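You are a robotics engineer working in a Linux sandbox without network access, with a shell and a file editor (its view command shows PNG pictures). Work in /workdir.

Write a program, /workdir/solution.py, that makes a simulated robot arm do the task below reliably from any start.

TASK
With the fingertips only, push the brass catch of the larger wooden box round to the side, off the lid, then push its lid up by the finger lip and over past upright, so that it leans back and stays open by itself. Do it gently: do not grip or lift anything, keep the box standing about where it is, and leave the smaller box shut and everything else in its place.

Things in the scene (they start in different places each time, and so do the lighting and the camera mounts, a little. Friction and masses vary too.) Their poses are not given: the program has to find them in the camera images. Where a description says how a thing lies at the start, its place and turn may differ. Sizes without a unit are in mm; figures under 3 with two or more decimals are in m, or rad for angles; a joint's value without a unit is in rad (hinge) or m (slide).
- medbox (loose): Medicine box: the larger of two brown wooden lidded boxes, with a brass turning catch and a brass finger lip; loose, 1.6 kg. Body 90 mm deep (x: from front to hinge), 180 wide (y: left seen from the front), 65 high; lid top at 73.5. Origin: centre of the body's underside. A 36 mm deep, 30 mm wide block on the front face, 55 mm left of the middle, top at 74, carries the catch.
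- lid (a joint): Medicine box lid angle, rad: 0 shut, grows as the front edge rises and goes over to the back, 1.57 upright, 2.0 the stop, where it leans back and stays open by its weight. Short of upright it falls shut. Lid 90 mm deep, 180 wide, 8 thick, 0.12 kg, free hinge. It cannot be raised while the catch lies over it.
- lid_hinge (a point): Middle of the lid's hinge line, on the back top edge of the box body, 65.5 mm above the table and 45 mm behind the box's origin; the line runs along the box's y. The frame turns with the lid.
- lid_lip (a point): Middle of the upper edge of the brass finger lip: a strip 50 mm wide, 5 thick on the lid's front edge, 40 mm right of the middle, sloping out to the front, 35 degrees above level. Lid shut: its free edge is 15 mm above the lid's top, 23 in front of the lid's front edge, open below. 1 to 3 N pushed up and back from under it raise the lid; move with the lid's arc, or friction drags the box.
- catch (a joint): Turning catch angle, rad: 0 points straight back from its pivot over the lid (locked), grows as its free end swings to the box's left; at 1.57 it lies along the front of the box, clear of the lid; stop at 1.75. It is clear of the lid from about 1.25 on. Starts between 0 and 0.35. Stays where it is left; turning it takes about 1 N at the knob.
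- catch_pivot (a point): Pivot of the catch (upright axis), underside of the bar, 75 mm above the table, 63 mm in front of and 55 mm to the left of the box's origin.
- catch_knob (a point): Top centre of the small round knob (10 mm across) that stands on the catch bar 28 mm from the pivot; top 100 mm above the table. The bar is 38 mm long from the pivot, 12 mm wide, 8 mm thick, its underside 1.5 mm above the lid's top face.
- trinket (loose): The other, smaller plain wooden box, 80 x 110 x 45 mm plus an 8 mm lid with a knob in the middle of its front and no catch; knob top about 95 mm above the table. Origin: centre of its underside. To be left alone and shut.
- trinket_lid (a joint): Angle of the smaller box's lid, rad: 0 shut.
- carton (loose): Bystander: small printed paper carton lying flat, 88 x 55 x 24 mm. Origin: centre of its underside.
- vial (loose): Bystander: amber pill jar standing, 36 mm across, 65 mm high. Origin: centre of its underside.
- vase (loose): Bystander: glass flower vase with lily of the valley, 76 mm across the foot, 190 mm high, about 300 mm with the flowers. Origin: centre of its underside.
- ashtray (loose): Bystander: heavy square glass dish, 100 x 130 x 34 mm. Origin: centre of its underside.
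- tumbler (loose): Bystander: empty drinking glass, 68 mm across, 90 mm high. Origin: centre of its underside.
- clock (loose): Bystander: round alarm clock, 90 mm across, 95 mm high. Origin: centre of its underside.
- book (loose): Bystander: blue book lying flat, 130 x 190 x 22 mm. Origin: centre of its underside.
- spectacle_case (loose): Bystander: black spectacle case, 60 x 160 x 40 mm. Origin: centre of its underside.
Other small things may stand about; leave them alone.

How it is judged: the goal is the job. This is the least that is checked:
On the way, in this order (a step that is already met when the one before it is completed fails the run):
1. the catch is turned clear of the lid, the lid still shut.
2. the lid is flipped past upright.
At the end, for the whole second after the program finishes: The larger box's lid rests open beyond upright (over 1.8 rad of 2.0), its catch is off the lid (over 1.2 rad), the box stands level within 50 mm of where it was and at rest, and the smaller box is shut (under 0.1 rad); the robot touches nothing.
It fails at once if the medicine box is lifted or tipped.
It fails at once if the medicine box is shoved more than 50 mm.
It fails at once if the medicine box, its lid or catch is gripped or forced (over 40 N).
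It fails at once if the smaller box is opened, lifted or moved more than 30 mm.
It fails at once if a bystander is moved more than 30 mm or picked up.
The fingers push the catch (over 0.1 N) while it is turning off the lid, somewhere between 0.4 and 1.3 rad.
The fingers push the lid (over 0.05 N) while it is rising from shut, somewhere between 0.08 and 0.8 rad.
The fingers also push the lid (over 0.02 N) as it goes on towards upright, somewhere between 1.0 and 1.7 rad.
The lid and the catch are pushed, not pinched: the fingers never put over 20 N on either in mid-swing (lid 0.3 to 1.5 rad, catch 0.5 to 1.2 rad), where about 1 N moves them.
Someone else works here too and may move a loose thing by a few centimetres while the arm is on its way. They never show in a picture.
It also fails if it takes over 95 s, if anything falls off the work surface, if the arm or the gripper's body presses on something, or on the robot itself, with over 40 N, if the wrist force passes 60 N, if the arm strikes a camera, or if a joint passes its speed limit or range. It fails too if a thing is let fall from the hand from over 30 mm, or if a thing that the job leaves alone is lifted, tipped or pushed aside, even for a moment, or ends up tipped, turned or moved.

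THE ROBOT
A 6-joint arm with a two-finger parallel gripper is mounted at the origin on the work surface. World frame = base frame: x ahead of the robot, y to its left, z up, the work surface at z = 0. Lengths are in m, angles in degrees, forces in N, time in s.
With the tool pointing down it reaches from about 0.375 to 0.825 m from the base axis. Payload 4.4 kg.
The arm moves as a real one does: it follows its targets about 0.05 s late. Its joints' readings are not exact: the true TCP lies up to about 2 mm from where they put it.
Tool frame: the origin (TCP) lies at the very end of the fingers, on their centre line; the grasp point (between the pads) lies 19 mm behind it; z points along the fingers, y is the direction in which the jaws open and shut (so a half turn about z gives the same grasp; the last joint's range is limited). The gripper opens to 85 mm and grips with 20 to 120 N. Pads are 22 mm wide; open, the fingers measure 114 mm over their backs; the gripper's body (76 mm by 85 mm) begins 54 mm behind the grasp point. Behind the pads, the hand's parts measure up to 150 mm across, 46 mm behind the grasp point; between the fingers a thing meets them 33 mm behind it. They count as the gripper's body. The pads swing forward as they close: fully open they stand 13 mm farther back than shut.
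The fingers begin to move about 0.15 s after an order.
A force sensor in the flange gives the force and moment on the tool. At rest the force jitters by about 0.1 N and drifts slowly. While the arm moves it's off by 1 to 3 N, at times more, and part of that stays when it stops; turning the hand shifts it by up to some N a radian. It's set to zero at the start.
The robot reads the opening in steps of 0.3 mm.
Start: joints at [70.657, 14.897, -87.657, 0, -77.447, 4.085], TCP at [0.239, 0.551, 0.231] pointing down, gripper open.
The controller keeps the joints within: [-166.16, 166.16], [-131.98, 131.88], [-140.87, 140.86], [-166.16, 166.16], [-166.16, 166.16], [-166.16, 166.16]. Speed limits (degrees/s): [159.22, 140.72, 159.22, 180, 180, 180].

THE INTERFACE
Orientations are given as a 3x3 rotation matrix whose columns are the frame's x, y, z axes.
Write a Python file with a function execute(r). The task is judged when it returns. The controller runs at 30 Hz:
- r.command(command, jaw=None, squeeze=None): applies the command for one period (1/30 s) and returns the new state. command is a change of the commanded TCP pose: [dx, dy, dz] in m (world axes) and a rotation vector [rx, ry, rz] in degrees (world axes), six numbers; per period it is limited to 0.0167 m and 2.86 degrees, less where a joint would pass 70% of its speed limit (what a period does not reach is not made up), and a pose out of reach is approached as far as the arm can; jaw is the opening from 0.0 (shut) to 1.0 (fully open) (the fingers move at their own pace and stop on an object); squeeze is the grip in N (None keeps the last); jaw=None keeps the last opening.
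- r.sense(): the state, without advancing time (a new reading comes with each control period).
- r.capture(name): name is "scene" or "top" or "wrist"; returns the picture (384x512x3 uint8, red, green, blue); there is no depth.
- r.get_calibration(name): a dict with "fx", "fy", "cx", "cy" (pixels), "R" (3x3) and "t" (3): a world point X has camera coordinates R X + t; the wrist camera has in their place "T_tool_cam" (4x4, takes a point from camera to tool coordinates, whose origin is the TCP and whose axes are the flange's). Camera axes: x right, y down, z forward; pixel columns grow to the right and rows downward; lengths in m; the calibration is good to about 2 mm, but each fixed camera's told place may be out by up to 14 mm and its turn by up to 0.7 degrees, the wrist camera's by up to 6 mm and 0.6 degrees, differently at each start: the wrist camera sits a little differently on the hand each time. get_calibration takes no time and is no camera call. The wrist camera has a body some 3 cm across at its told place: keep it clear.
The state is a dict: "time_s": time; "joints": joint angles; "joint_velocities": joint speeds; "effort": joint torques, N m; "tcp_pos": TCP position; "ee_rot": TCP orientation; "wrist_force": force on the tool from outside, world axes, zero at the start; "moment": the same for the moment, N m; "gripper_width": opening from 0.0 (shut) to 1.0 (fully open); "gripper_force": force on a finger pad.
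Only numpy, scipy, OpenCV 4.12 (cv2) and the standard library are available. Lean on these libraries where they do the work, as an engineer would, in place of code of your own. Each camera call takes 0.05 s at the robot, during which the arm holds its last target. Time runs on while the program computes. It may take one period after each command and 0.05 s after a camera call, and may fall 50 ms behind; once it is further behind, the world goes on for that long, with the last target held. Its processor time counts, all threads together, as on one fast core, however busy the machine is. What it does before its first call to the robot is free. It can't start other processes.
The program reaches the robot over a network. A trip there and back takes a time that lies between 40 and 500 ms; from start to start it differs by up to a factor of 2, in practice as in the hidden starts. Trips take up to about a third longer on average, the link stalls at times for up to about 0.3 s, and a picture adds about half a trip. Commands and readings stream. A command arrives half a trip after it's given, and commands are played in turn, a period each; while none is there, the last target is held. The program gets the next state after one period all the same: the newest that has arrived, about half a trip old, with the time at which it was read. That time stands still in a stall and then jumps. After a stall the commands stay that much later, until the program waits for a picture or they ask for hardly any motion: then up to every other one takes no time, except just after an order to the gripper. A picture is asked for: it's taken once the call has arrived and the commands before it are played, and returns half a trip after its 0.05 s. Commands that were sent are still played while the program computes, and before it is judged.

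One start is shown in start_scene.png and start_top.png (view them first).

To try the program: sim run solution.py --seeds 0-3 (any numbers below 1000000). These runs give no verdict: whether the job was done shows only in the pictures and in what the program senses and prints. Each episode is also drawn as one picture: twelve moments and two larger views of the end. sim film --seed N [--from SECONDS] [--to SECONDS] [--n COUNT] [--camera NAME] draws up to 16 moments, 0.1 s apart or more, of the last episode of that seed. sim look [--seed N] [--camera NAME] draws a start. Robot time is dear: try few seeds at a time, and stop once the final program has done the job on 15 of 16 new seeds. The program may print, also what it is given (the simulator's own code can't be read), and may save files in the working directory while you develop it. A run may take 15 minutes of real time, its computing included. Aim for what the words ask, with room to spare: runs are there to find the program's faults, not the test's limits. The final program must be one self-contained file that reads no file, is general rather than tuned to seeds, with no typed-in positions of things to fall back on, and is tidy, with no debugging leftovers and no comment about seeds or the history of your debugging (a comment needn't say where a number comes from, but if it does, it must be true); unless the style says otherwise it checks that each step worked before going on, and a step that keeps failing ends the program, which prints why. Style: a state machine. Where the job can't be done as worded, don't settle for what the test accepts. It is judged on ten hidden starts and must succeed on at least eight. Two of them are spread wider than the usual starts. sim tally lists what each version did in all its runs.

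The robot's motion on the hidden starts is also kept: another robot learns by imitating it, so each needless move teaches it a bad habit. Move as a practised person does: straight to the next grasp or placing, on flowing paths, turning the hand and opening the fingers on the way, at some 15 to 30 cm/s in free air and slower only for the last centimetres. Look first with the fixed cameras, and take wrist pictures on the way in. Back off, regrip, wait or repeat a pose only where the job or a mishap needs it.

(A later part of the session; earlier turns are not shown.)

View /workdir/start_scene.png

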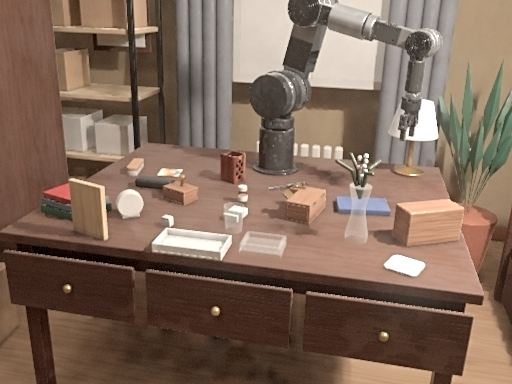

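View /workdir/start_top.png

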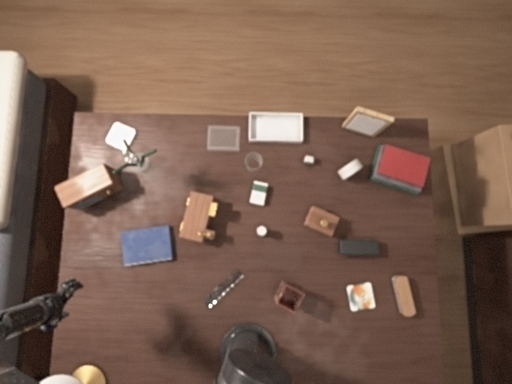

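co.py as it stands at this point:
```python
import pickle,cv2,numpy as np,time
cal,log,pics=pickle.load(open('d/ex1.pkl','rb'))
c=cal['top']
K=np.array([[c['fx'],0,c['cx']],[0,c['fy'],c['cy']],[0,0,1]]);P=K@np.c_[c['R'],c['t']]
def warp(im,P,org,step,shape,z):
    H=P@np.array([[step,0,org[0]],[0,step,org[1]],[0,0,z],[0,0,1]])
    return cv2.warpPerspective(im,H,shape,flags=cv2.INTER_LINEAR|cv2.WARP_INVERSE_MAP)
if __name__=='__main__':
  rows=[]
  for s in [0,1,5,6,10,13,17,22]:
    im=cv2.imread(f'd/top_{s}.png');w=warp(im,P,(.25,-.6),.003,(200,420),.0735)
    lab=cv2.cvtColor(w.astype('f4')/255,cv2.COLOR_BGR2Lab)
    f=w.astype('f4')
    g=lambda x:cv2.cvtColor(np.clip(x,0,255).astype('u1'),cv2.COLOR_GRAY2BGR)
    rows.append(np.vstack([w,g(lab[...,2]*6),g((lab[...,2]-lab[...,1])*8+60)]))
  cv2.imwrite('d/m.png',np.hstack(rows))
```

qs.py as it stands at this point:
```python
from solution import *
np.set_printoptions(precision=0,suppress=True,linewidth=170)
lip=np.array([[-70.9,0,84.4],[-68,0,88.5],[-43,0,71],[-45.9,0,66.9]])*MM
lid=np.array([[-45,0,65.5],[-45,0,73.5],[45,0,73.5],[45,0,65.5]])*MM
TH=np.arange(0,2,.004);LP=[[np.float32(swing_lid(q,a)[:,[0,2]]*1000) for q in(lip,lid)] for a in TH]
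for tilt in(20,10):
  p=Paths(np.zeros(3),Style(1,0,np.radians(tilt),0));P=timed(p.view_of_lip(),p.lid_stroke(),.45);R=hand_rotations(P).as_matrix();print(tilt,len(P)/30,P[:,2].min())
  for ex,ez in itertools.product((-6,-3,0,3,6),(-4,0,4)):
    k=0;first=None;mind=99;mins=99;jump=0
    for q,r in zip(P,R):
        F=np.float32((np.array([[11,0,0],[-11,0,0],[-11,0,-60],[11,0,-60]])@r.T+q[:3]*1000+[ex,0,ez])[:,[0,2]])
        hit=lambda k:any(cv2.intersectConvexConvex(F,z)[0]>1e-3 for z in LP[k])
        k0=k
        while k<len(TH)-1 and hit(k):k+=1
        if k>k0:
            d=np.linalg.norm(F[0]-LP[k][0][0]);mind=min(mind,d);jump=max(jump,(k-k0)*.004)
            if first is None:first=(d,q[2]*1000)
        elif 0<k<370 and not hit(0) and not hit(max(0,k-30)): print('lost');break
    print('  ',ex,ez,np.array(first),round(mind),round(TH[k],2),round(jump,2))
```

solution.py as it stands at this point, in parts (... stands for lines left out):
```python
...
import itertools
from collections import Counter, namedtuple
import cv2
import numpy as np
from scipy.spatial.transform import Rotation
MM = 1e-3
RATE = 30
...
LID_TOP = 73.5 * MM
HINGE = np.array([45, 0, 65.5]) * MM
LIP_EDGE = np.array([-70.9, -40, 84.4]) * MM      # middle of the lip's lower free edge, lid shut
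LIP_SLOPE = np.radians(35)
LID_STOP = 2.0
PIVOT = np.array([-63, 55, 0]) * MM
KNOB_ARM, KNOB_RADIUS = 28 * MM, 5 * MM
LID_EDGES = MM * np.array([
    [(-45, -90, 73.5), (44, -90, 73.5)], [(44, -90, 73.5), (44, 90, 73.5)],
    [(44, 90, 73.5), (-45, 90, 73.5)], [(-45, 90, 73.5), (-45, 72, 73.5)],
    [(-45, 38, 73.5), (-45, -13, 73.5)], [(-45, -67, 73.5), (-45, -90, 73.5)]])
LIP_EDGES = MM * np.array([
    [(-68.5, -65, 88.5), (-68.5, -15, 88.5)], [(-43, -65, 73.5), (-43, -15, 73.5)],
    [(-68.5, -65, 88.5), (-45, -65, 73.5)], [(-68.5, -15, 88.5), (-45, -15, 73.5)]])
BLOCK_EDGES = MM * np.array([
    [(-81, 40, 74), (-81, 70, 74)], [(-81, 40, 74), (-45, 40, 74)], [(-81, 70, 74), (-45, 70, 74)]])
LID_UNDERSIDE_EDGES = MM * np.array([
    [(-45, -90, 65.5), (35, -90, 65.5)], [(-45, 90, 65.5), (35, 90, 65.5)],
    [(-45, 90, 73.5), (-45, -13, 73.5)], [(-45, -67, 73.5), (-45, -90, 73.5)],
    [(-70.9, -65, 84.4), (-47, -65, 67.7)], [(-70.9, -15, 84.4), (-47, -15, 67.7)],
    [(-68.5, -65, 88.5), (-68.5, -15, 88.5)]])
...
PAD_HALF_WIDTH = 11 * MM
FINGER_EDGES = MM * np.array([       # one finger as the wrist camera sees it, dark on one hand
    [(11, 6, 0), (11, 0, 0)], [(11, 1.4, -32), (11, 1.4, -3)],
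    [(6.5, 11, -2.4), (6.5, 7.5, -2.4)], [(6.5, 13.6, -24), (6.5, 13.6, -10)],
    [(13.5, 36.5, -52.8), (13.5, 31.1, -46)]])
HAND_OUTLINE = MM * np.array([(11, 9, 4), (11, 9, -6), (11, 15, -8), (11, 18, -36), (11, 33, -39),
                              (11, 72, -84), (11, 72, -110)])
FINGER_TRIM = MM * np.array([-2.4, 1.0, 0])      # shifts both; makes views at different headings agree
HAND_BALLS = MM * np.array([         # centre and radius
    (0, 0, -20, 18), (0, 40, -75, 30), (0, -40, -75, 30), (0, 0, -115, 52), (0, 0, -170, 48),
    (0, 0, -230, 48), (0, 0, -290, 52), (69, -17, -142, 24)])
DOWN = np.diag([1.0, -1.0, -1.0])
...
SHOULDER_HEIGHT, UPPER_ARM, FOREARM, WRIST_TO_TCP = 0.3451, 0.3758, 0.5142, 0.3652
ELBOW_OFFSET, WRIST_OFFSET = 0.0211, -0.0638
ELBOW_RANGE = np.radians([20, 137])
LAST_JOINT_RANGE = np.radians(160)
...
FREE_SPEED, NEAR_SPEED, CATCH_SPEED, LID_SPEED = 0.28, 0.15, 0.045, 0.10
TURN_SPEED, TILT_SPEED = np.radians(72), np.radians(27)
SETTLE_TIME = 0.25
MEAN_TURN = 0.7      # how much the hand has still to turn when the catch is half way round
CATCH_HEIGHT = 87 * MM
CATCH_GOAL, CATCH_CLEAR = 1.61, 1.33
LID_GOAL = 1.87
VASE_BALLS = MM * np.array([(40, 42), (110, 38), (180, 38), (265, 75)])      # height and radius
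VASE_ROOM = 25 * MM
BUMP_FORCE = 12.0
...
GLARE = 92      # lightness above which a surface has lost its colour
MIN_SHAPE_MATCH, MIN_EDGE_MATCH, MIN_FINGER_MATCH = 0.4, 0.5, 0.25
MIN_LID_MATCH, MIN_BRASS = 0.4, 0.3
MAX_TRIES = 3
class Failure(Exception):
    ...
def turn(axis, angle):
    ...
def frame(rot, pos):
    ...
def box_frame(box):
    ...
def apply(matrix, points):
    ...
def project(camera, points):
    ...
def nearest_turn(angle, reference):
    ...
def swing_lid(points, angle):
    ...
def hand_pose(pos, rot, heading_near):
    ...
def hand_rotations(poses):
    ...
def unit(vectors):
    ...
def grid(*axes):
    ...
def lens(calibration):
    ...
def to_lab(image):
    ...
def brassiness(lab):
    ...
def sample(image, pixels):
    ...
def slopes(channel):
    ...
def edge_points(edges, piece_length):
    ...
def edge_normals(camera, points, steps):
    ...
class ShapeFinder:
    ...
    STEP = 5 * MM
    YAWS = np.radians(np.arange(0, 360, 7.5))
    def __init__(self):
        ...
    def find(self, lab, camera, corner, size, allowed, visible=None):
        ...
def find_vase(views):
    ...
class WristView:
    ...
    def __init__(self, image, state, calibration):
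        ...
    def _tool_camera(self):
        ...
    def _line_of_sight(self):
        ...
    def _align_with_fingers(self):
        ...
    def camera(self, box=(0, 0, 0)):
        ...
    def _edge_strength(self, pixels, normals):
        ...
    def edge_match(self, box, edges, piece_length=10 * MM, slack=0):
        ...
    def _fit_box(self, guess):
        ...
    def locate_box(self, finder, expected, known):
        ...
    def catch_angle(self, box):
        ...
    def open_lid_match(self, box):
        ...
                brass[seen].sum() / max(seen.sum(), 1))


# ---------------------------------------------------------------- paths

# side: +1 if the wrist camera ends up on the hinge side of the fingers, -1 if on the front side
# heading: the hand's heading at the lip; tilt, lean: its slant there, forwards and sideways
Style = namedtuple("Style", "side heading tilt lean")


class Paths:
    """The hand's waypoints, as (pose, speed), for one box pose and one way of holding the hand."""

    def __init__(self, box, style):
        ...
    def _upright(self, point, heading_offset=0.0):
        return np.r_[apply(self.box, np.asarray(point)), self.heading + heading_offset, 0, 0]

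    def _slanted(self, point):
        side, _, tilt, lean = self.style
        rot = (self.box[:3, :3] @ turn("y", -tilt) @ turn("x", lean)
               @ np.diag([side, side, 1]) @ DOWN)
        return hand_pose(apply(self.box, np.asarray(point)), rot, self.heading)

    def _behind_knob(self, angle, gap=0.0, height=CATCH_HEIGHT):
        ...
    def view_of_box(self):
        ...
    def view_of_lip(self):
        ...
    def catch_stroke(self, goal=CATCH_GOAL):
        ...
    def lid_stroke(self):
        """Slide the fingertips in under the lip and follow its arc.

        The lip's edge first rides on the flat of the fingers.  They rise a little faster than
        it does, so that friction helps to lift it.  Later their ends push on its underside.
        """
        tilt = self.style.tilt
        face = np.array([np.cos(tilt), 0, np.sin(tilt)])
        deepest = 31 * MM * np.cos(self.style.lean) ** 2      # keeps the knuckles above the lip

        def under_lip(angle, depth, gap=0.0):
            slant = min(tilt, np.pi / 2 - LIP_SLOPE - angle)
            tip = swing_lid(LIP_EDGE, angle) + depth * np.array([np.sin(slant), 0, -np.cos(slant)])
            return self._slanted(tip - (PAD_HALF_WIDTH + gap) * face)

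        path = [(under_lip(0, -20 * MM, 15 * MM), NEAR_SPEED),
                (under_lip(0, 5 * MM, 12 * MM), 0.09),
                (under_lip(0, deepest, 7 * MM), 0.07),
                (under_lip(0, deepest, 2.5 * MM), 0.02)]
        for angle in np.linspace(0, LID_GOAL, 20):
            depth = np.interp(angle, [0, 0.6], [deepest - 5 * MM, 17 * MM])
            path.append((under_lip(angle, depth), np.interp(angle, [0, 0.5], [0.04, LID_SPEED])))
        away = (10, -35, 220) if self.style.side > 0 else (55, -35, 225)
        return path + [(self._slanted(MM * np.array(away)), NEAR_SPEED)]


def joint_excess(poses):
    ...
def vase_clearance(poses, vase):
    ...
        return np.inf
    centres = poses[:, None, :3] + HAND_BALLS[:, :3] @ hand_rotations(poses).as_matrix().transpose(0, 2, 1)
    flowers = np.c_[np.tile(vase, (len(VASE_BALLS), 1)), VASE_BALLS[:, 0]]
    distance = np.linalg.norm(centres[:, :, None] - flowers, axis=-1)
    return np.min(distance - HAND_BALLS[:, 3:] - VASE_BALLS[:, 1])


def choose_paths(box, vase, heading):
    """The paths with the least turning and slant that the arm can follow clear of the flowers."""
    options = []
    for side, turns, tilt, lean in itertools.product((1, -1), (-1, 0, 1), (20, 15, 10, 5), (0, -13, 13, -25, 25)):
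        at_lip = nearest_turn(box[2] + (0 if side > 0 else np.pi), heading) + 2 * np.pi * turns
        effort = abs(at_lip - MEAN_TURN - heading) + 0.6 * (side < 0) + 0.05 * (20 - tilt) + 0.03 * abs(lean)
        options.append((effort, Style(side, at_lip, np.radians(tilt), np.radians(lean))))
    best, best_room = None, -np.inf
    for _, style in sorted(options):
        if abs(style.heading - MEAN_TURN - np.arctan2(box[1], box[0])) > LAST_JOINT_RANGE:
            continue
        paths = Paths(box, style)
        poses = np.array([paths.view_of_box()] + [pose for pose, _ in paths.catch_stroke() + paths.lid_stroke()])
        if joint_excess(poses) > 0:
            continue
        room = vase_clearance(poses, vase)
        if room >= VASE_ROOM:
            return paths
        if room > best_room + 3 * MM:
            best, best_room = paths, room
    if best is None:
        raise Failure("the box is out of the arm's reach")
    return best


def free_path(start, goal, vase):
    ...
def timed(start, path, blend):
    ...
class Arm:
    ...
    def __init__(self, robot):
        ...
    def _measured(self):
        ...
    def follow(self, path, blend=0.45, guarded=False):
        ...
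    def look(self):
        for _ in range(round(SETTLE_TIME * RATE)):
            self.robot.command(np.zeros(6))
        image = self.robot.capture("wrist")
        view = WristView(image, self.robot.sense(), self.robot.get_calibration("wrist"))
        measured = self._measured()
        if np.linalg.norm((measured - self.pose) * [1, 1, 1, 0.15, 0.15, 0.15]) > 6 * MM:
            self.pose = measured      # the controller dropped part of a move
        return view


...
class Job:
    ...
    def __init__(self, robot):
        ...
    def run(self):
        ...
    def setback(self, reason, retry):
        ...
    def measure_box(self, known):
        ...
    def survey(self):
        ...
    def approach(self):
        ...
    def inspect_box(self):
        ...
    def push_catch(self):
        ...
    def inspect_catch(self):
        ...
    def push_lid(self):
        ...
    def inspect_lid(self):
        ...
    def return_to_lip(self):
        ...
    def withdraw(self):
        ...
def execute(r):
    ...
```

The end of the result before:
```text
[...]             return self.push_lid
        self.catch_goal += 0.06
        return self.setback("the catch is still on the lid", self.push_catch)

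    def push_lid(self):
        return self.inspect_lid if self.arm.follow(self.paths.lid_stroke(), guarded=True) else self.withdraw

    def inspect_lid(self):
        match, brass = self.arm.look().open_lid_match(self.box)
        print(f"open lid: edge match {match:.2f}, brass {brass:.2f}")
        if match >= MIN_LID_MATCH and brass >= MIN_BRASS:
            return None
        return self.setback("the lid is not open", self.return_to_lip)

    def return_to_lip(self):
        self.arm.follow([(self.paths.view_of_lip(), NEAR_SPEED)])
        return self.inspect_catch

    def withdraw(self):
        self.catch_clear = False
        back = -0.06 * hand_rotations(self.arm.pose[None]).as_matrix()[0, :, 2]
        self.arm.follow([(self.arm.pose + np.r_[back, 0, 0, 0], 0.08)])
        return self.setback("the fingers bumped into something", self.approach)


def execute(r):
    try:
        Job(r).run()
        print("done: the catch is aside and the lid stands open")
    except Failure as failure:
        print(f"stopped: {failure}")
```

```bash
cd /workdir; sed -i 's/0.15\]) > 6 \* MM/0.15]) > 12 * MM/' solution.py; cat > vc.py <<'E'
import pickle,glob
from solution import *
np.set_printoptions(precision=3,suppress=True)
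for f in sorted(glob.glob('d/r_*'))[2:]:
    cal,log,pics=pickle.load(open(f,'rb'));views=[(to_lab(p[1]),lens(cal[p[0]])@np.c_[cal[p[0]]['R'],cal[p[0]]['t']]) for p in pics[:2]]
    v=find_vase(views);P=np.array([hand_pose(s['tcp_pos'],s['ee_rot'],0) for _,s in log]);c=np.array([vase_clearance(p[None],v) for p in P]);i=c.argmin()
    if c[i]<.05: print(f,v,round(c[i],3),round(log[i][1]['time_s'],1),P[i])
F=ShapeFinder();cam=views[0][1]
for s in range(90):
    lab=to_lab(cv2.imread(f'd/top_{s}.png')[...,::-1]);b=F.find(lab,cam,(.1,-.75),(.85,1.5),lambda cells: abs(np.linalg.norm(cells, axis=2) - 0.58) < 0.22)[0][1]
    if b[1]<.05: continue
    v=find_vase([(lab,cam)]);p=choose_paths(b,v,1.16)
    c=[vase_clearance(np.array(x),v) for x in([p.view_of_box()],[q for q,_ in p.catch_stroke()],[q for q,_ in p.lid_stroke()])]
    if min(c)<.025: print(s,b,v,p.style.side,np.degrees(p.style[2:]),np.array(c))
E
python3 vc.py
```

```text
d/r_1799220645990.pkl [0.68 0.43] -0.008 10.7 [ 0.564  0.318  0.112  0.684 -0.308 -0.089]
d/r_1799220646884.pkl [0.69 0.38] 0.026 13.9 [ 0.633  0.292  0.158  0.52   0.541 -0.101]
d/r_1799220675828.pkl [0.67 0.36] -0.027 10.5 [ 0.602  0.244  0.138  1.099 -0.153 -0.109]
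d/r_1799220914752.pkl [0.62 0.43] -0.019 3.0 [ 0.551  0.325  0.183 -0.547 -0.     0.001]
2 [0.57  0.32  0.393] [0.7 0.4] 1 [20. 25.] [0.04  0.025 0.02 ]
6 [0.525 0.28  3.796] [0.7  0.46] -1 [10. 25.] [0.093 0.06  0.016]
10 [0.65  0.255 0.262] [0.67 0.46] 1 [20.  0.] [0.034 0.008 0.093]
29 [0.475 0.28  2.88 ] [0.63 0.4 ] 1 [  5. -13.] [0.1   0.023 0.02 ]
42 [0.615 0.215 4.189] [0.71 0.4 ] -1 [ 5. 25.] [0.059 0.018 0.013]
70 [0.49  0.275 4.581] [0.68 0.41] -1 [20.  0.] [0.099 0.005 0.088]
75 [0.59  0.2   4.712] [0.63 0.43] -1 [15. 13.] [0.087 0.022 0.023]
86 [0.47  0.29  3.403] [0.71 0.41] -1 [ 5. 25.] [0.106 0.078 0.016]
```

```bash
cd /workdir; python3 - <<'E'
s=open('solution.py').read()
def rep(a,b):
    global s
    assert s.count(a)==1,a
    s=s.replace(a,b)
rep('''Style = namedtuple("Style", "side heading tilt lean")''','''# dodge: its tilt about x and y before that, which is zero unless the flowers are close
Style = namedtuple("Style", "side heading tilt lean dodge")''')
rep("self.heading + heading_offset, 0, 0]","self.heading + heading_offset, self.style.dodge]")
rep("side, _, tilt, lean = self.style","side, _, tilt, lean, _ = self.style")
rep("""        path = [(under_lip(0, -20 * MM, 15 * MM), NEAR_SPEED),
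""","""        view, above = self.view_of_lip(), under_lip(0, -20 * MM, 15 * MM)
        early = 0.35 + abs(self.style.lean)      # a sideways lean is made early, to pass the flowers
        path = [(view + (above - view) * np.repeat([0.35, early], 3), NEAR_SPEED),
                (above, NEAR_SPEED),
""")
rep("""def choose_paths(""",'''def dodge_flowers(box, vase):
    """A small tilt of the hand away from flowers that stand close to the catch."""
    if vase is None:
        return 0, 0
    away = apply(box_frame(box), PIVOT)[:2] - vase
    angle = np.radians(np.interp(np.linalg.norm(away), [0.18, 0.24], [12, 0]))
    return tuple(angle * unit(away)[::-1] * [-1, 1])


def choose_paths(''')
rep("""    options = []
    for side, turns, tilt, lean in itertools.product((1, -1), (-1, 0, 1), (20, 15, 10, 5), (0, -13, 13, -25, 25)):""","""    options, dodge = [], dodge_flowers(box, vase)
    for side, turns, tilt, lean in grid((1, -1), (-1, 0, 1), (20, 15, 10, 5), (0, -13, 13, -25, 25)):""")
rep("np.radians(lean))))","np.radians(lean), dodge)))")
rep("""        poses = np.array([paths.view_of_box()] + [pose for pose, _ in paths.catch_stroke() + paths.lid_stroke()])
""","""        poses = np.array([paths.view_of_box()] + [pose for pose, _ in paths.catch_stroke() + paths.lid_stroke()])
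        poses = np.vstack([poses, (poses[1:] + poses[:-1]) / 2])
""")
open('solution.py','w').write(s)
E
sed -i 's/np.degrees(p.style\[2:\])/np.degrees(p.style[2:4]),np.degrees(p.style[4])/; s/\[q for q,_ in p.lid_stroke()\]/timed(p.view_of_lip(),p.lid_stroke(),.45)/; s/min(c)<.025/min(c)<.03/' vc.py; python3 vc.py | tail -n +5; cat solution.py rec.txt > dev.py; sim run dev.py --seeds 42,70,86; python3 ov.py $(ls d/r_*.pkl | tail -3); python3 vc.py | grep pkl | tail -3
```

View /workdir/d/m.png

```text
2 [0.57  0.32  0.393] [0.7 0.4] 1 [20. 25.] [ 1.188 -4.665] [0.046 0.035 0.025]
6 [0.525 0.28  3.796] [0.7  0.46] -1 [ 5. 25.] [ 5.978 -2.953] [0.1   0.078 0.015]
29 [0.475 0.28  2.88 ] [0.63 0.4 ] 1 [  5. -13.] [ 3.777 -2.161] [0.105 0.028 0.02 ]
42 [0.615 0.215 4.189] [0.71 0.4 ] -1 [ 5. 25.] [11.94 -1.2 ] [0.071 0.049 0.003]
49 [0.52  0.26  1.833] [0.67 0.42] 1 [20.  0.] [ 0. -0.] [0.116 0.084 0.03 ]
84 [0.52  0.215 4.451] [0.66 0.45] -1 [20.  0.] [ 7.273 -2.725] [0.146 0.068 0.026]
86 [0.47  0.29  3.403] [0.71 0.41] -1 [ 5. 25.] [ 1.713 -1.801] [0.109 0.085 0.017]
seed 42: ran (17.52 s, 0.71 s of it while the program computed)
  peaks (forces smoothed over 0.04 s; joint_speed as a share of its limit): {'wrist_N': 7.81, 'joint_speed': 0.36}
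  printed:
    box near [0.585 0.18  4.189], flowers near [0.67 0.36]
    box at [0.5816 0.1881 4.2138], edge match 0.66, finger match 0.49
    box at [0.5816 0.1879 4.2288], edge match 0.61, finger match 0.40
    catch at 1.62 rad
    open lid: edge match 0.74, brass 1.00
    done: the catch is aside and the lid stands open
    d/r_1799221127365.pkl
seed 70: ran (16.02 s, 0.56 s of it while the program computed)
  peaks (forces smoothed over 0.04 s; joint_speed as a share of its limit): {'wrist_N': 2.51, 'joint_speed': 0.36}
  printed:
    box near [0.465 0.265 4.581], flowers near [0.65 0.39]
    box at [0.4662 0.2526 4.6684], edge match 0.69, finger match 0.55
    box at [0.4649 0.2529 4.6724], edge match 0.65, finger match 0.49
    catch at 1.47 rad
    open lid: edge match 0.69, brass 1.00
    done: the catch is aside and the lid stands open
    d/r_1799221123274.pkl
seed 86: ran (17.82 s, 0.83 s of it while the program computed)
  peaks (forces smoothed over 0.04 s; joint_speed as a share of its limit): {'wrist_N': 6.2, 'joint_speed': 0.39}
  printed:
    box near [0.465 0.28  3.534], flowers near [0.7 0.4]
    box at [0.4771 0.2774 3.4983], edge match 0.70, finger match 0.60
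    box at [0.4763 0.2785 3.5043], edge match 0.67, finger match 0.56
    catch at 1.47 rad
    open lid: edge match 0.69, brass 1.00
    done: the catch is aside and the lid stands open
    d/r_1799221126382.pkl
seed 42 drawn, picture: /workdir/pics/film_19_42.png
seed 70 drawn, picture: /workdir/pics/film_19_70.png
seed 86 drawn, picture: /workdir/pics/film_19_86.png
3 run
d/r_1799221123274.pkl [0.465  0.265  4.5815]
   [0.4662 0.2526 4.6684] 0.69 0.55 0.1 [-0.4302  5.4421  0.265 ] [0.1 0. ]
   [0.4649 0.2529 4.6724] 0.65 0.49 1.47 [ 0.6958  5.2191 -2.5067] [0. 0.]
   lid [0.69 1.  ] 0.41
d/r_1799221126382.pkl [0.465  0.28   3.5343]
   [0.4771 0.2774 3.4983] 0.7 0.6 0.12 [1.0463 1.7893 0.2154] [0.15 0.  ]
   [0.4763 0.2785 3.5043] 0.67 0.56 1.47 [0.7747 1.9384 0.0867] [0. 0.]
   lid [0.69 1.  ] 0.5
d/r_1799221127365.pkl [0.585  0.18   4.1888]
   [0.5816 0.1881 4.2138] 0.66 0.49 0.15 [-1.0408  3.1615  1.3731] [0.18 0.  ]
   [0.5816 0.1879 4.2288] 0.61 0.4 1.62 [ 1.1185  2.865  -3.142 ] [0. 0.]
   lid [0.74 1.  ] 0.35
d/r_1799221123274.pkl [0.65 0.39] 0.028 6.1 [ 0.532  0.282  0.088  0.706  0.114 -0.187]
d/r_1799221126382.pkl [0.7 0.4] 0.018 11.8 [ 0.545  0.335  0.112  0.379 -0.405 -0.078]
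d/r_1799221127365.pkl [0.67 0.36] -0.005 11.2 [ 0.602  0.244  0.14   1.1   -0.156 -0.285]
```

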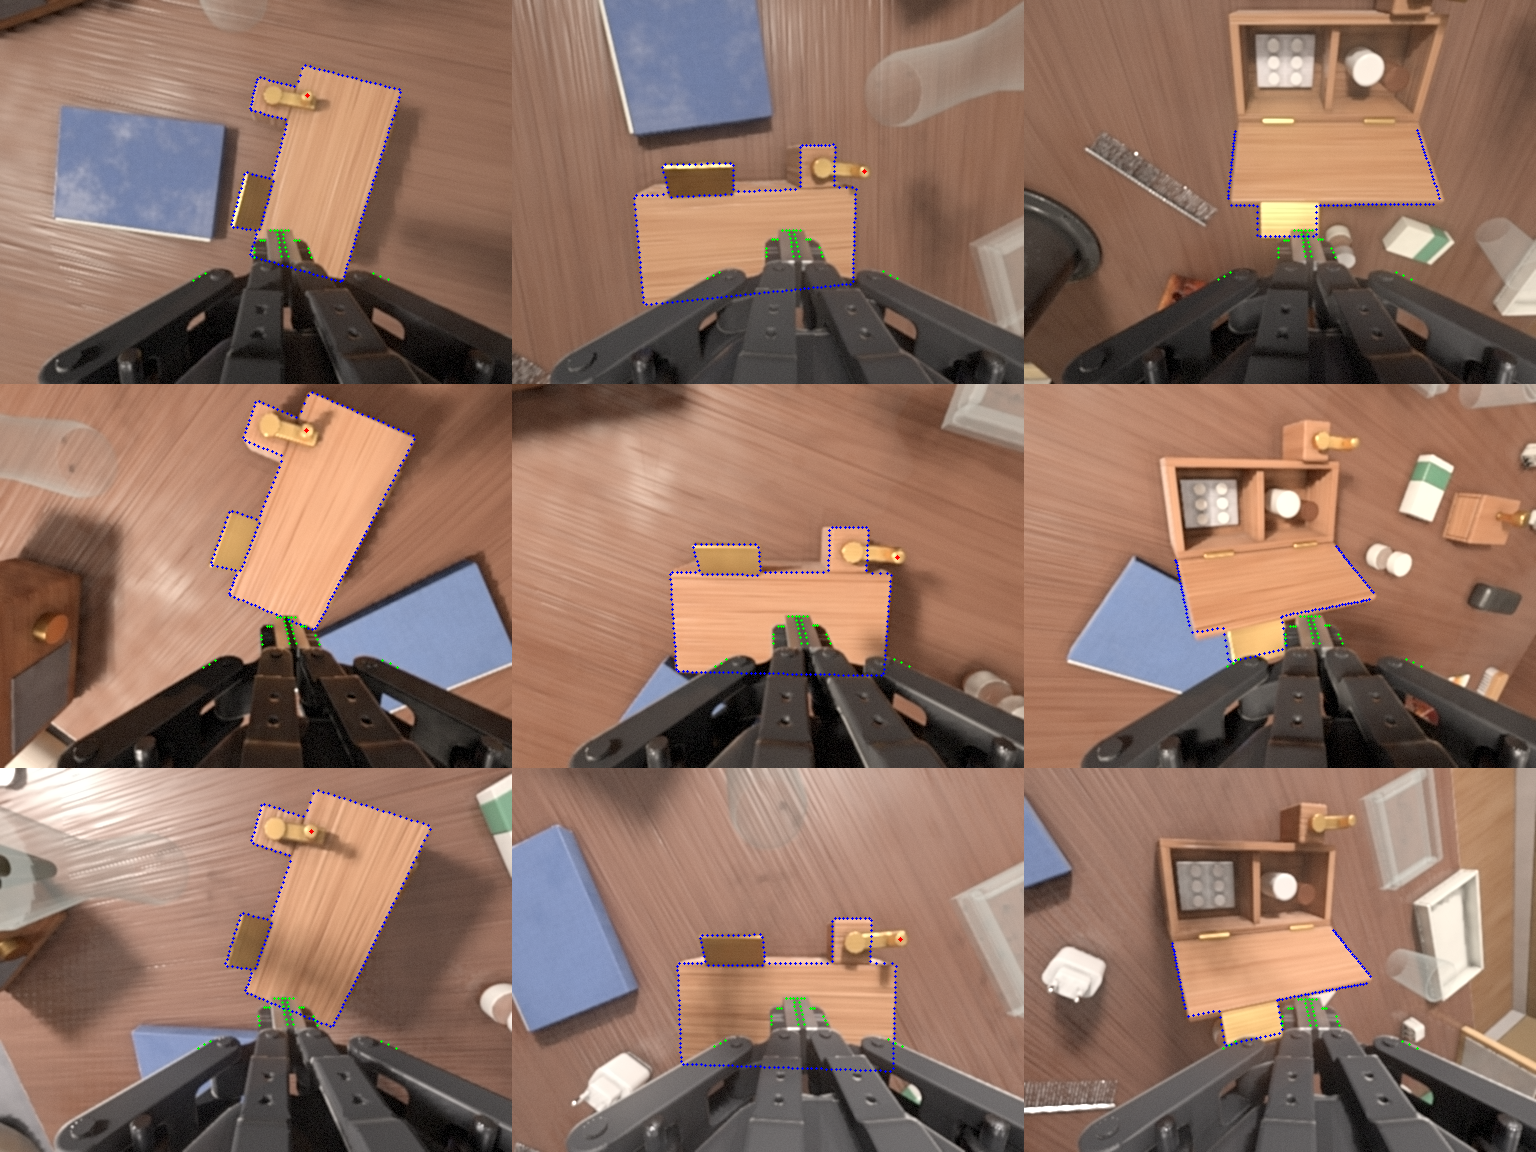

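```bash
cd /workdir; cat > fo.py <<'E'
import pickle,sys
from solution import *
np.set_printoptions(precision=1,suppress=True,linewidth=170)
for f,b in (('d/r_1799221127365.pkl',(.5816,.1879,4.2288)),('d/r_1799221126382.pkl',(.4763,.2785,3.5043))):
    cal,log,pics=pickle.load(open(f,'rb'));B=np.linalg.inv(box_frame(b));k=pics[3][3];print(f)
    for _,s in log[k+24:k+120:3]: print(round(s['time_s'],2),apply(B,s['tcp_pos'])*1000,B[:3,:3]@(s['wrist_force']-log[k+55][1]['wrist_force']))
E
python3 fo.py; sim film --seed 42 --from 10.4 --to 13.4 --n 16 --camera wrist
```

View /workdir/pics/part_4_42.png

```text
d/r_1799221127365.pkl
10.4 [-32.4  10.7 146.7] [-0.9 -1.9 -0.9]
10.49 [-35.    7.5 146. ] [-1.4 -1.9 -0.7]
10.6 [-38.6   4.9 145.7] [-0.9 -1.6  0.1]
10.68 [-40.9   3.6 145. ] [-1.3 -0.8 -0.6]
10.8 [-44.3   1.2 142.7] [-0.4 -0.4 -0.1]
10.89 [-46.6  -0.6 140.8] [-0.3 -1.4 -0.1]
11.0 [-49.8  -2.6 140. ] [-0.3 -0.3 -0.5]
11.08 [-53.   -4.1 140.8] [-1.2 -0.1  0.2]
11.19 [-58.9  -7.5 140.4] [-0.2 -0.7 -0.6]
11.3 [-67.6 -13.9 135.3] [-0.3  0.1  1.2]
11.39 [-74.7 -21.9 125.6] [ 0.2 -0.1 -0.3]
11.5 [-85.2 -31.2 113.5] [-1.1 -0.3 -0.9]
11.57 [-93.3 -36.3 106.6] [-1.9 -0.3  0.3]
11.7 [-99.1 -41.7  95.2] [-1.9 -1.   0.5]
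11.8 [-98.7 -41.3  88.8] [-1.  -0.6  1.1]
11.89 [-100.3  -40.9   84.5] [-1.5 -0.2  1.2]
11.97 [-97.5 -40.8  78.9] [-1.1 -0.   0.3]
12.08 [-92.2 -40.5  70.3] [-0.1 -0.3  0.1]
12.2 [-87.6 -40.3  61.9] [-1.4 -0.9 -0.3]
12.28 [-85.1 -40.3  58.1] [-0.5 -0.4 -0.3]
12.4 [-81.7 -40.5  55.5] [-1.1 -0.4 -0.2]
12.5 [-79.9 -40.6  55.9] [-1.1 -0.1 -0.5]
12.6 [-80.7 -39.9  61.1] [-0.7  0.1  0. ]
12.68 [-80.9 -38.9  67.4] [-0.7  0.3 -0.3]
12.8 [-80.  -38.9  77.1] [-0.5  0.6  0.1]
12.89 [-78.6 -39.   82.7] [-4.6  0.9 -0.7]
13.0 [-75.8 -39.5  88.5] [-5.4 -0.7  0.2]
13.1 [-72.4 -39.9  94.1] [-5.1 -1.3  0. ]
13.2 [-68.5 -40.1 101. ] [-5.8 -2.1  0.4]
13.29 [-64.7 -40.  108.3] [-6.5 -2.   2.1]
13.39 [-59.9 -40.  116.8] [-6.2 -2.7  1.9]
13.5 [-53.7 -39.9 125.8] [-6.3 -2.7  3.3]
d/r_1799221126382.pkl
10.75 [-30.8  11.1 150.1] [0.1 1.3 1.9]
10.84 [-33.6   8.1 147.5] [0.1 1.3 0.6]
10.94 [-36.3   5.1 143.9] [0.3 1.2 1.3]
11.06 [-39.    2.7 140.2] [0.  1.4 1.1]
11.15 [-41.6   1.  139. ] [0.6 1.4 0.9]
11.24 [-44.6  -1.2 137.7] [0.3 1.9 0.8]
11.36 [-48.7  -4.3 135.3] [0.3 0.1 1.7]
11.46 [-53.9  -8.3 132. ] [1.2 0.5 0.5]
11.55 [-61.3 -13.5 127.3] [-0.2  2.2  1.4]
11.65 [-71.8 -20.5 120.5] [0.8 1.2 0.2]
11.76 [-83.7 -28.2 111.8] [0.3 0.9 1.5]
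11.85 [-92.4 -34.3 103.1] [-0.1  0.8  0.9]
11.95 [-97.5 -38.6  92.1] [-1.3  0.6  1.8]
12.04 [-95.6 -38.8  85. ] [-0.4  0.2  0.6]
12.16 [-95.1 -39.5  80.9] [-0.9  0.8  0.8]
12.26 [-92.5 -39.6  75.6] [-0.5  1.2  1.3]
12.33 [-90.5 -39.7  71.1] [-1.4  0.7  0.8]
12.43 [-88.8 -40.3  66.3] [-0.7  0.3  0.9]
12.54 [-86.8 -40.6  62.4] [-0.9 -0.1  0.9]
12.65 [-83.7 -40.1  59.3] [-1.1  0.3  1. ]
12.76 [-80.7 -39.5  57.7] [-0.7  0.5  0.9]
12.84 [-80.  -39.7  59.5] [0.5 0.7 0.5]
12.96 [-80.7 -40.5  66.6] [0.1 0.5 0.4]
13.04 [-80.1 -40.4  73.5] [-0.4  1.5  0.3]
13.16 [-78.9 -40.3  81.8] [-2.   0.3  0.2]
13.26 [-77.  -40.1  87.7] [-5.3 -2.6  0.7]
13.36 [-73.9 -39.8  93.7] [-5.1 -0.6  0.6]
13.46 [-69.9 -39.9 100.3] [-4.7 -1.3  1.7]
13.54 [-66.1 -39.9 106.6] [-4.7 -0.3  1.5]
13.62 [-61.9 -40.  113.4] [-5.3  0.   2.6]
13.75 [-54.7 -40.1 123.8] [-4.7  0.2  2.8]
13.86 [-47.5 -40.2 132.3] [-4.9  1.   4.2]
picture: /workdir/pics/part_4_42.png
```

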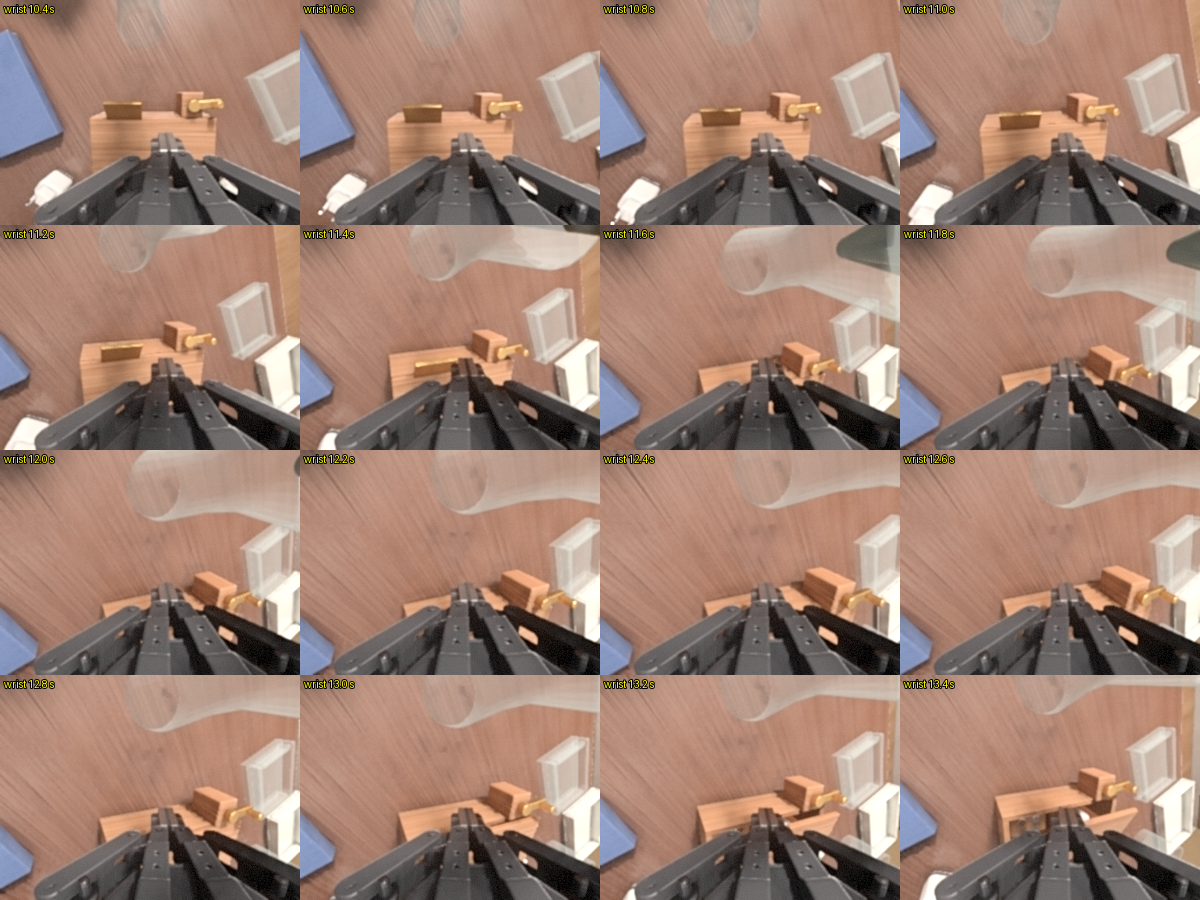

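```bash
cd /workdir; python3 - <<'E'
s=open('solution.py').read()
def rep(a,b):
    global s
    assert s.count(a)==1,a
    s=s.replace(a,b)
rep("np.interp(angle, [0, 0.6], [deepest - 5 * MM, 17 * MM])","np.interp(angle, [0, 0.6, 1.5], [deepest - 5 * MM, 17 * MM, 13 * MM])")
rep("best_room + 3 * MM","best_room + 8 * MM")
open('solution.py','w').write(s)
E
sed -i 's/Style(1,0,np.radians(tilt),0)/Style(1,0,np.radians(tilt),0,(0,0))/' qs.py; python3 qs.py | head -16; sim run solution.py --seeds 1000-1007
```

```text
20 5.233333333333333 0.050308288851992955
   -6 -4 [16. 72.] 15 1.77 0.04
   -6 0 [14. 68.] 12 1.74 0.03
   -6 4 [13. 66.] 9 1.71 0.03
   -3 -4 [21. 66.] 18 1.79 0.04
   -3 0 [20. 62.] 13 1.76 0.03
   -3 4 [19. 61.] 9 1.73 0.03
   0 -4 [28. 59.] 17 1.82 0.04
   0 0 [26. 58.] 12 1.78 0.03
   0 4 [25. 55.] 8 1.75 0.03
   3 -4 [33. 54.] 15 1.84 0.04
   3 0 [31. 52.] 11 1.8 0.04
   3 4 [28. 51.] 6 1.78 0.03
   6 -4 [37. 51.] 14 1.86 0.04
   6 0 [33. 50.] 10 1.82 0.03
   6 4 [29. 51.] 6 1.8 0.03
seed 1000: ran (18.09 s, 0.51 s of it while the program computed)
  peaks (forces smoothed over 0.04 s; joint_speed as a share of its limit): {'wrist_N': 1.76, 'joint_speed': 0.35}
  printed:
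    box near [ 0.605 -0.27   4.712], flowers near [0.71 0.37]
    box at [ 0.6008 -0.2771  4.6914], edge match 0.68, finger match 0.62
    box at [ 0.5992 -0.2747  4.6954], edge match 0.62, finger match 0.46
    catch at 1.57 rad
    open lid: edge match 0.71, brass 1.00
    done: the catch is aside and the lid stands open
seed 1001: ran (17.51 s, 0.5 s of it while the program computed)
  peaks (forces smoothed over 0.04 s; joint_speed as a share of its limit): {'wrist_N': 3.07, 'joint_speed': 0.36}
  printed:
    box near [0.565 0.05  4.189], flowers near [0.63 0.36]
    box at [0.5655 0.0608 4.2757], edge match 0.74, finger match 0.65
    box at [0.5671 0.0605 4.2857], edge match 0.68, finger match 0.53
    catch at 1.50 rad
    open lid: edge match 0.72, brass 1.00
    done: the catch is aside and the lid stands open
seed 1002: ran (17.87 s, 0.48 s of it while the program computed)
  peaks (forces smoothed over 0.04 s; joint_speed as a share of its limit): {'wrist_N': 2.4, 'joint_speed': 0.34}
  printed:
    box near [ 0.51 -0.17  5.76], flowers near [0.68 0.41]
    box at [ 0.5037 -0.1542  5.7656], edge match 0.72, finger match 0.58
    box at [ 0.501  -0.155   5.7616], edge match 0.72, finger match 0.56
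    catch at 1.65 rad
    open lid: edge match 0.69, brass 0.99
    done: the catch is aside and the lid stands open
seed 1003: ran (16.28 s, 0.37 s of it while the program computed)
  peaks (forces smoothed over 0.04 s; joint_speed as a share of its limit): {'wrist_N': 2.5, 'joint_speed': 0.36}
  printed:
    box near [0.52  0.13  1.047], flowers near [0.67 0.37]
    box at [0.5139 0.1237 1.0572], edge match 0.72, finger match 0.57
    box at [0.5123 0.1234 1.0622], edge match 0.71, finger match 0.47
    catch at 1.62 rad
    open lid: edge match 0.67, brass 1.00
    done: the catch is aside and the lid stands open
seed 1004: ran (16.99 s, 0.4 s of it while the program computed)
  peaks (forces smoothed over 0.04 s; joint_speed as a share of its limit): {'wrist_N': 2.55, 'joint_speed': 0.34}
  printed:
    box near [0.51  0.145 0.262], flowers near [0.72 0.44]
    box at [0.5155 0.1624 0.3178], edge match 0.72, finger match 0.56
    box at [0.516  0.1616 0.3118], edge match 0.72, finger match 0.47
    catch at 1.72 rad
    open lid: edge match 0.64, brass 1.00
    done: the catch is aside and the lid stands open
seed 1005: ran (16.69 s, 0.33 s of it while the program computed)
  peaks (forces smoothed over 0.04 s; joint_speed as a share of its limit): {'wrist_N': 3.28, 'joint_speed': 0.39}
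  printed:
    box near [0.55  0.125 2.749], flowers near [0.68 0.35]
    box at [0.5676 0.1415 2.7889], edge match 0.70, finger match 0.41
    box at [0.5629 0.1394 2.8049], edge match 0.68, finger match 0.51
    catch at 1.45 rad
    open lid: edge match 0.64, brass 1.00
    done: the catch is aside and the lid stands open
seed 1006: ran (17.93 s, 0.43 s of it while the program computed)
  peaks (forces smoothed over 0.04 s; joint_speed as a share of its limit): {'wrist_N': 3.18, 'joint_speed': 0.37}
  printed:
    box near [ 0.55  -0.09   0.654], flowers near [0.66 0.4 ]
    box at [ 0.553  -0.0874  0.6355], edge match 0.67, finger match 0.59
    box at [ 0.5512 -0.0877  0.6545], edge match 0.67, finger match 0.52
    catch at 1.52 rad
    open lid: edge match 0.59, brass 0.85
    done: the catch is aside and the lid stands open
seed 1007: ran (17.89 s, 0.47 s of it while the program computed)
  peaks (forces smoothed over 0.04 s; joint_speed as a share of its limit): {'wrist_N': 2.92, 'joint_speed': 0.38}
  printed:
    box near [ 0.51  -0.135  1.047], flowers near [0.66 0.43]
    box at [ 0.5222 -0.13    0.9663], edge match 0.72, finger match 0.56
    box at [ 0.5211 -0.1295  0.9703], edge match 0.71, finger match 0.40
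    catch at 1.57 rad
    open lid: edge match 0.66, brass 1.00
    done: the catch is aside and the lid stands open
seed 1000 drawn, picture: /workdir/pics/film_27_1000.png
seed 1001 drawn, picture: /workdir/pics/film_27_1001.png
seed 1002 drawn, picture: /workdir/pics/film_27_1002.png
seed 1003 drawn, picture: /workdir/pics/film_27_1003.png
seed 1004 drawn, picture: /workdir/pics/film_27_1004.png
seed 1005 drawn, picture: /workdir/pics/film_27_1005.png
seed 1006 drawn, picture: /workdir/pics/film_27_1006.png
seed 1007 drawn, picture: /workdir/pics/film_27_1007.png
8 run
```

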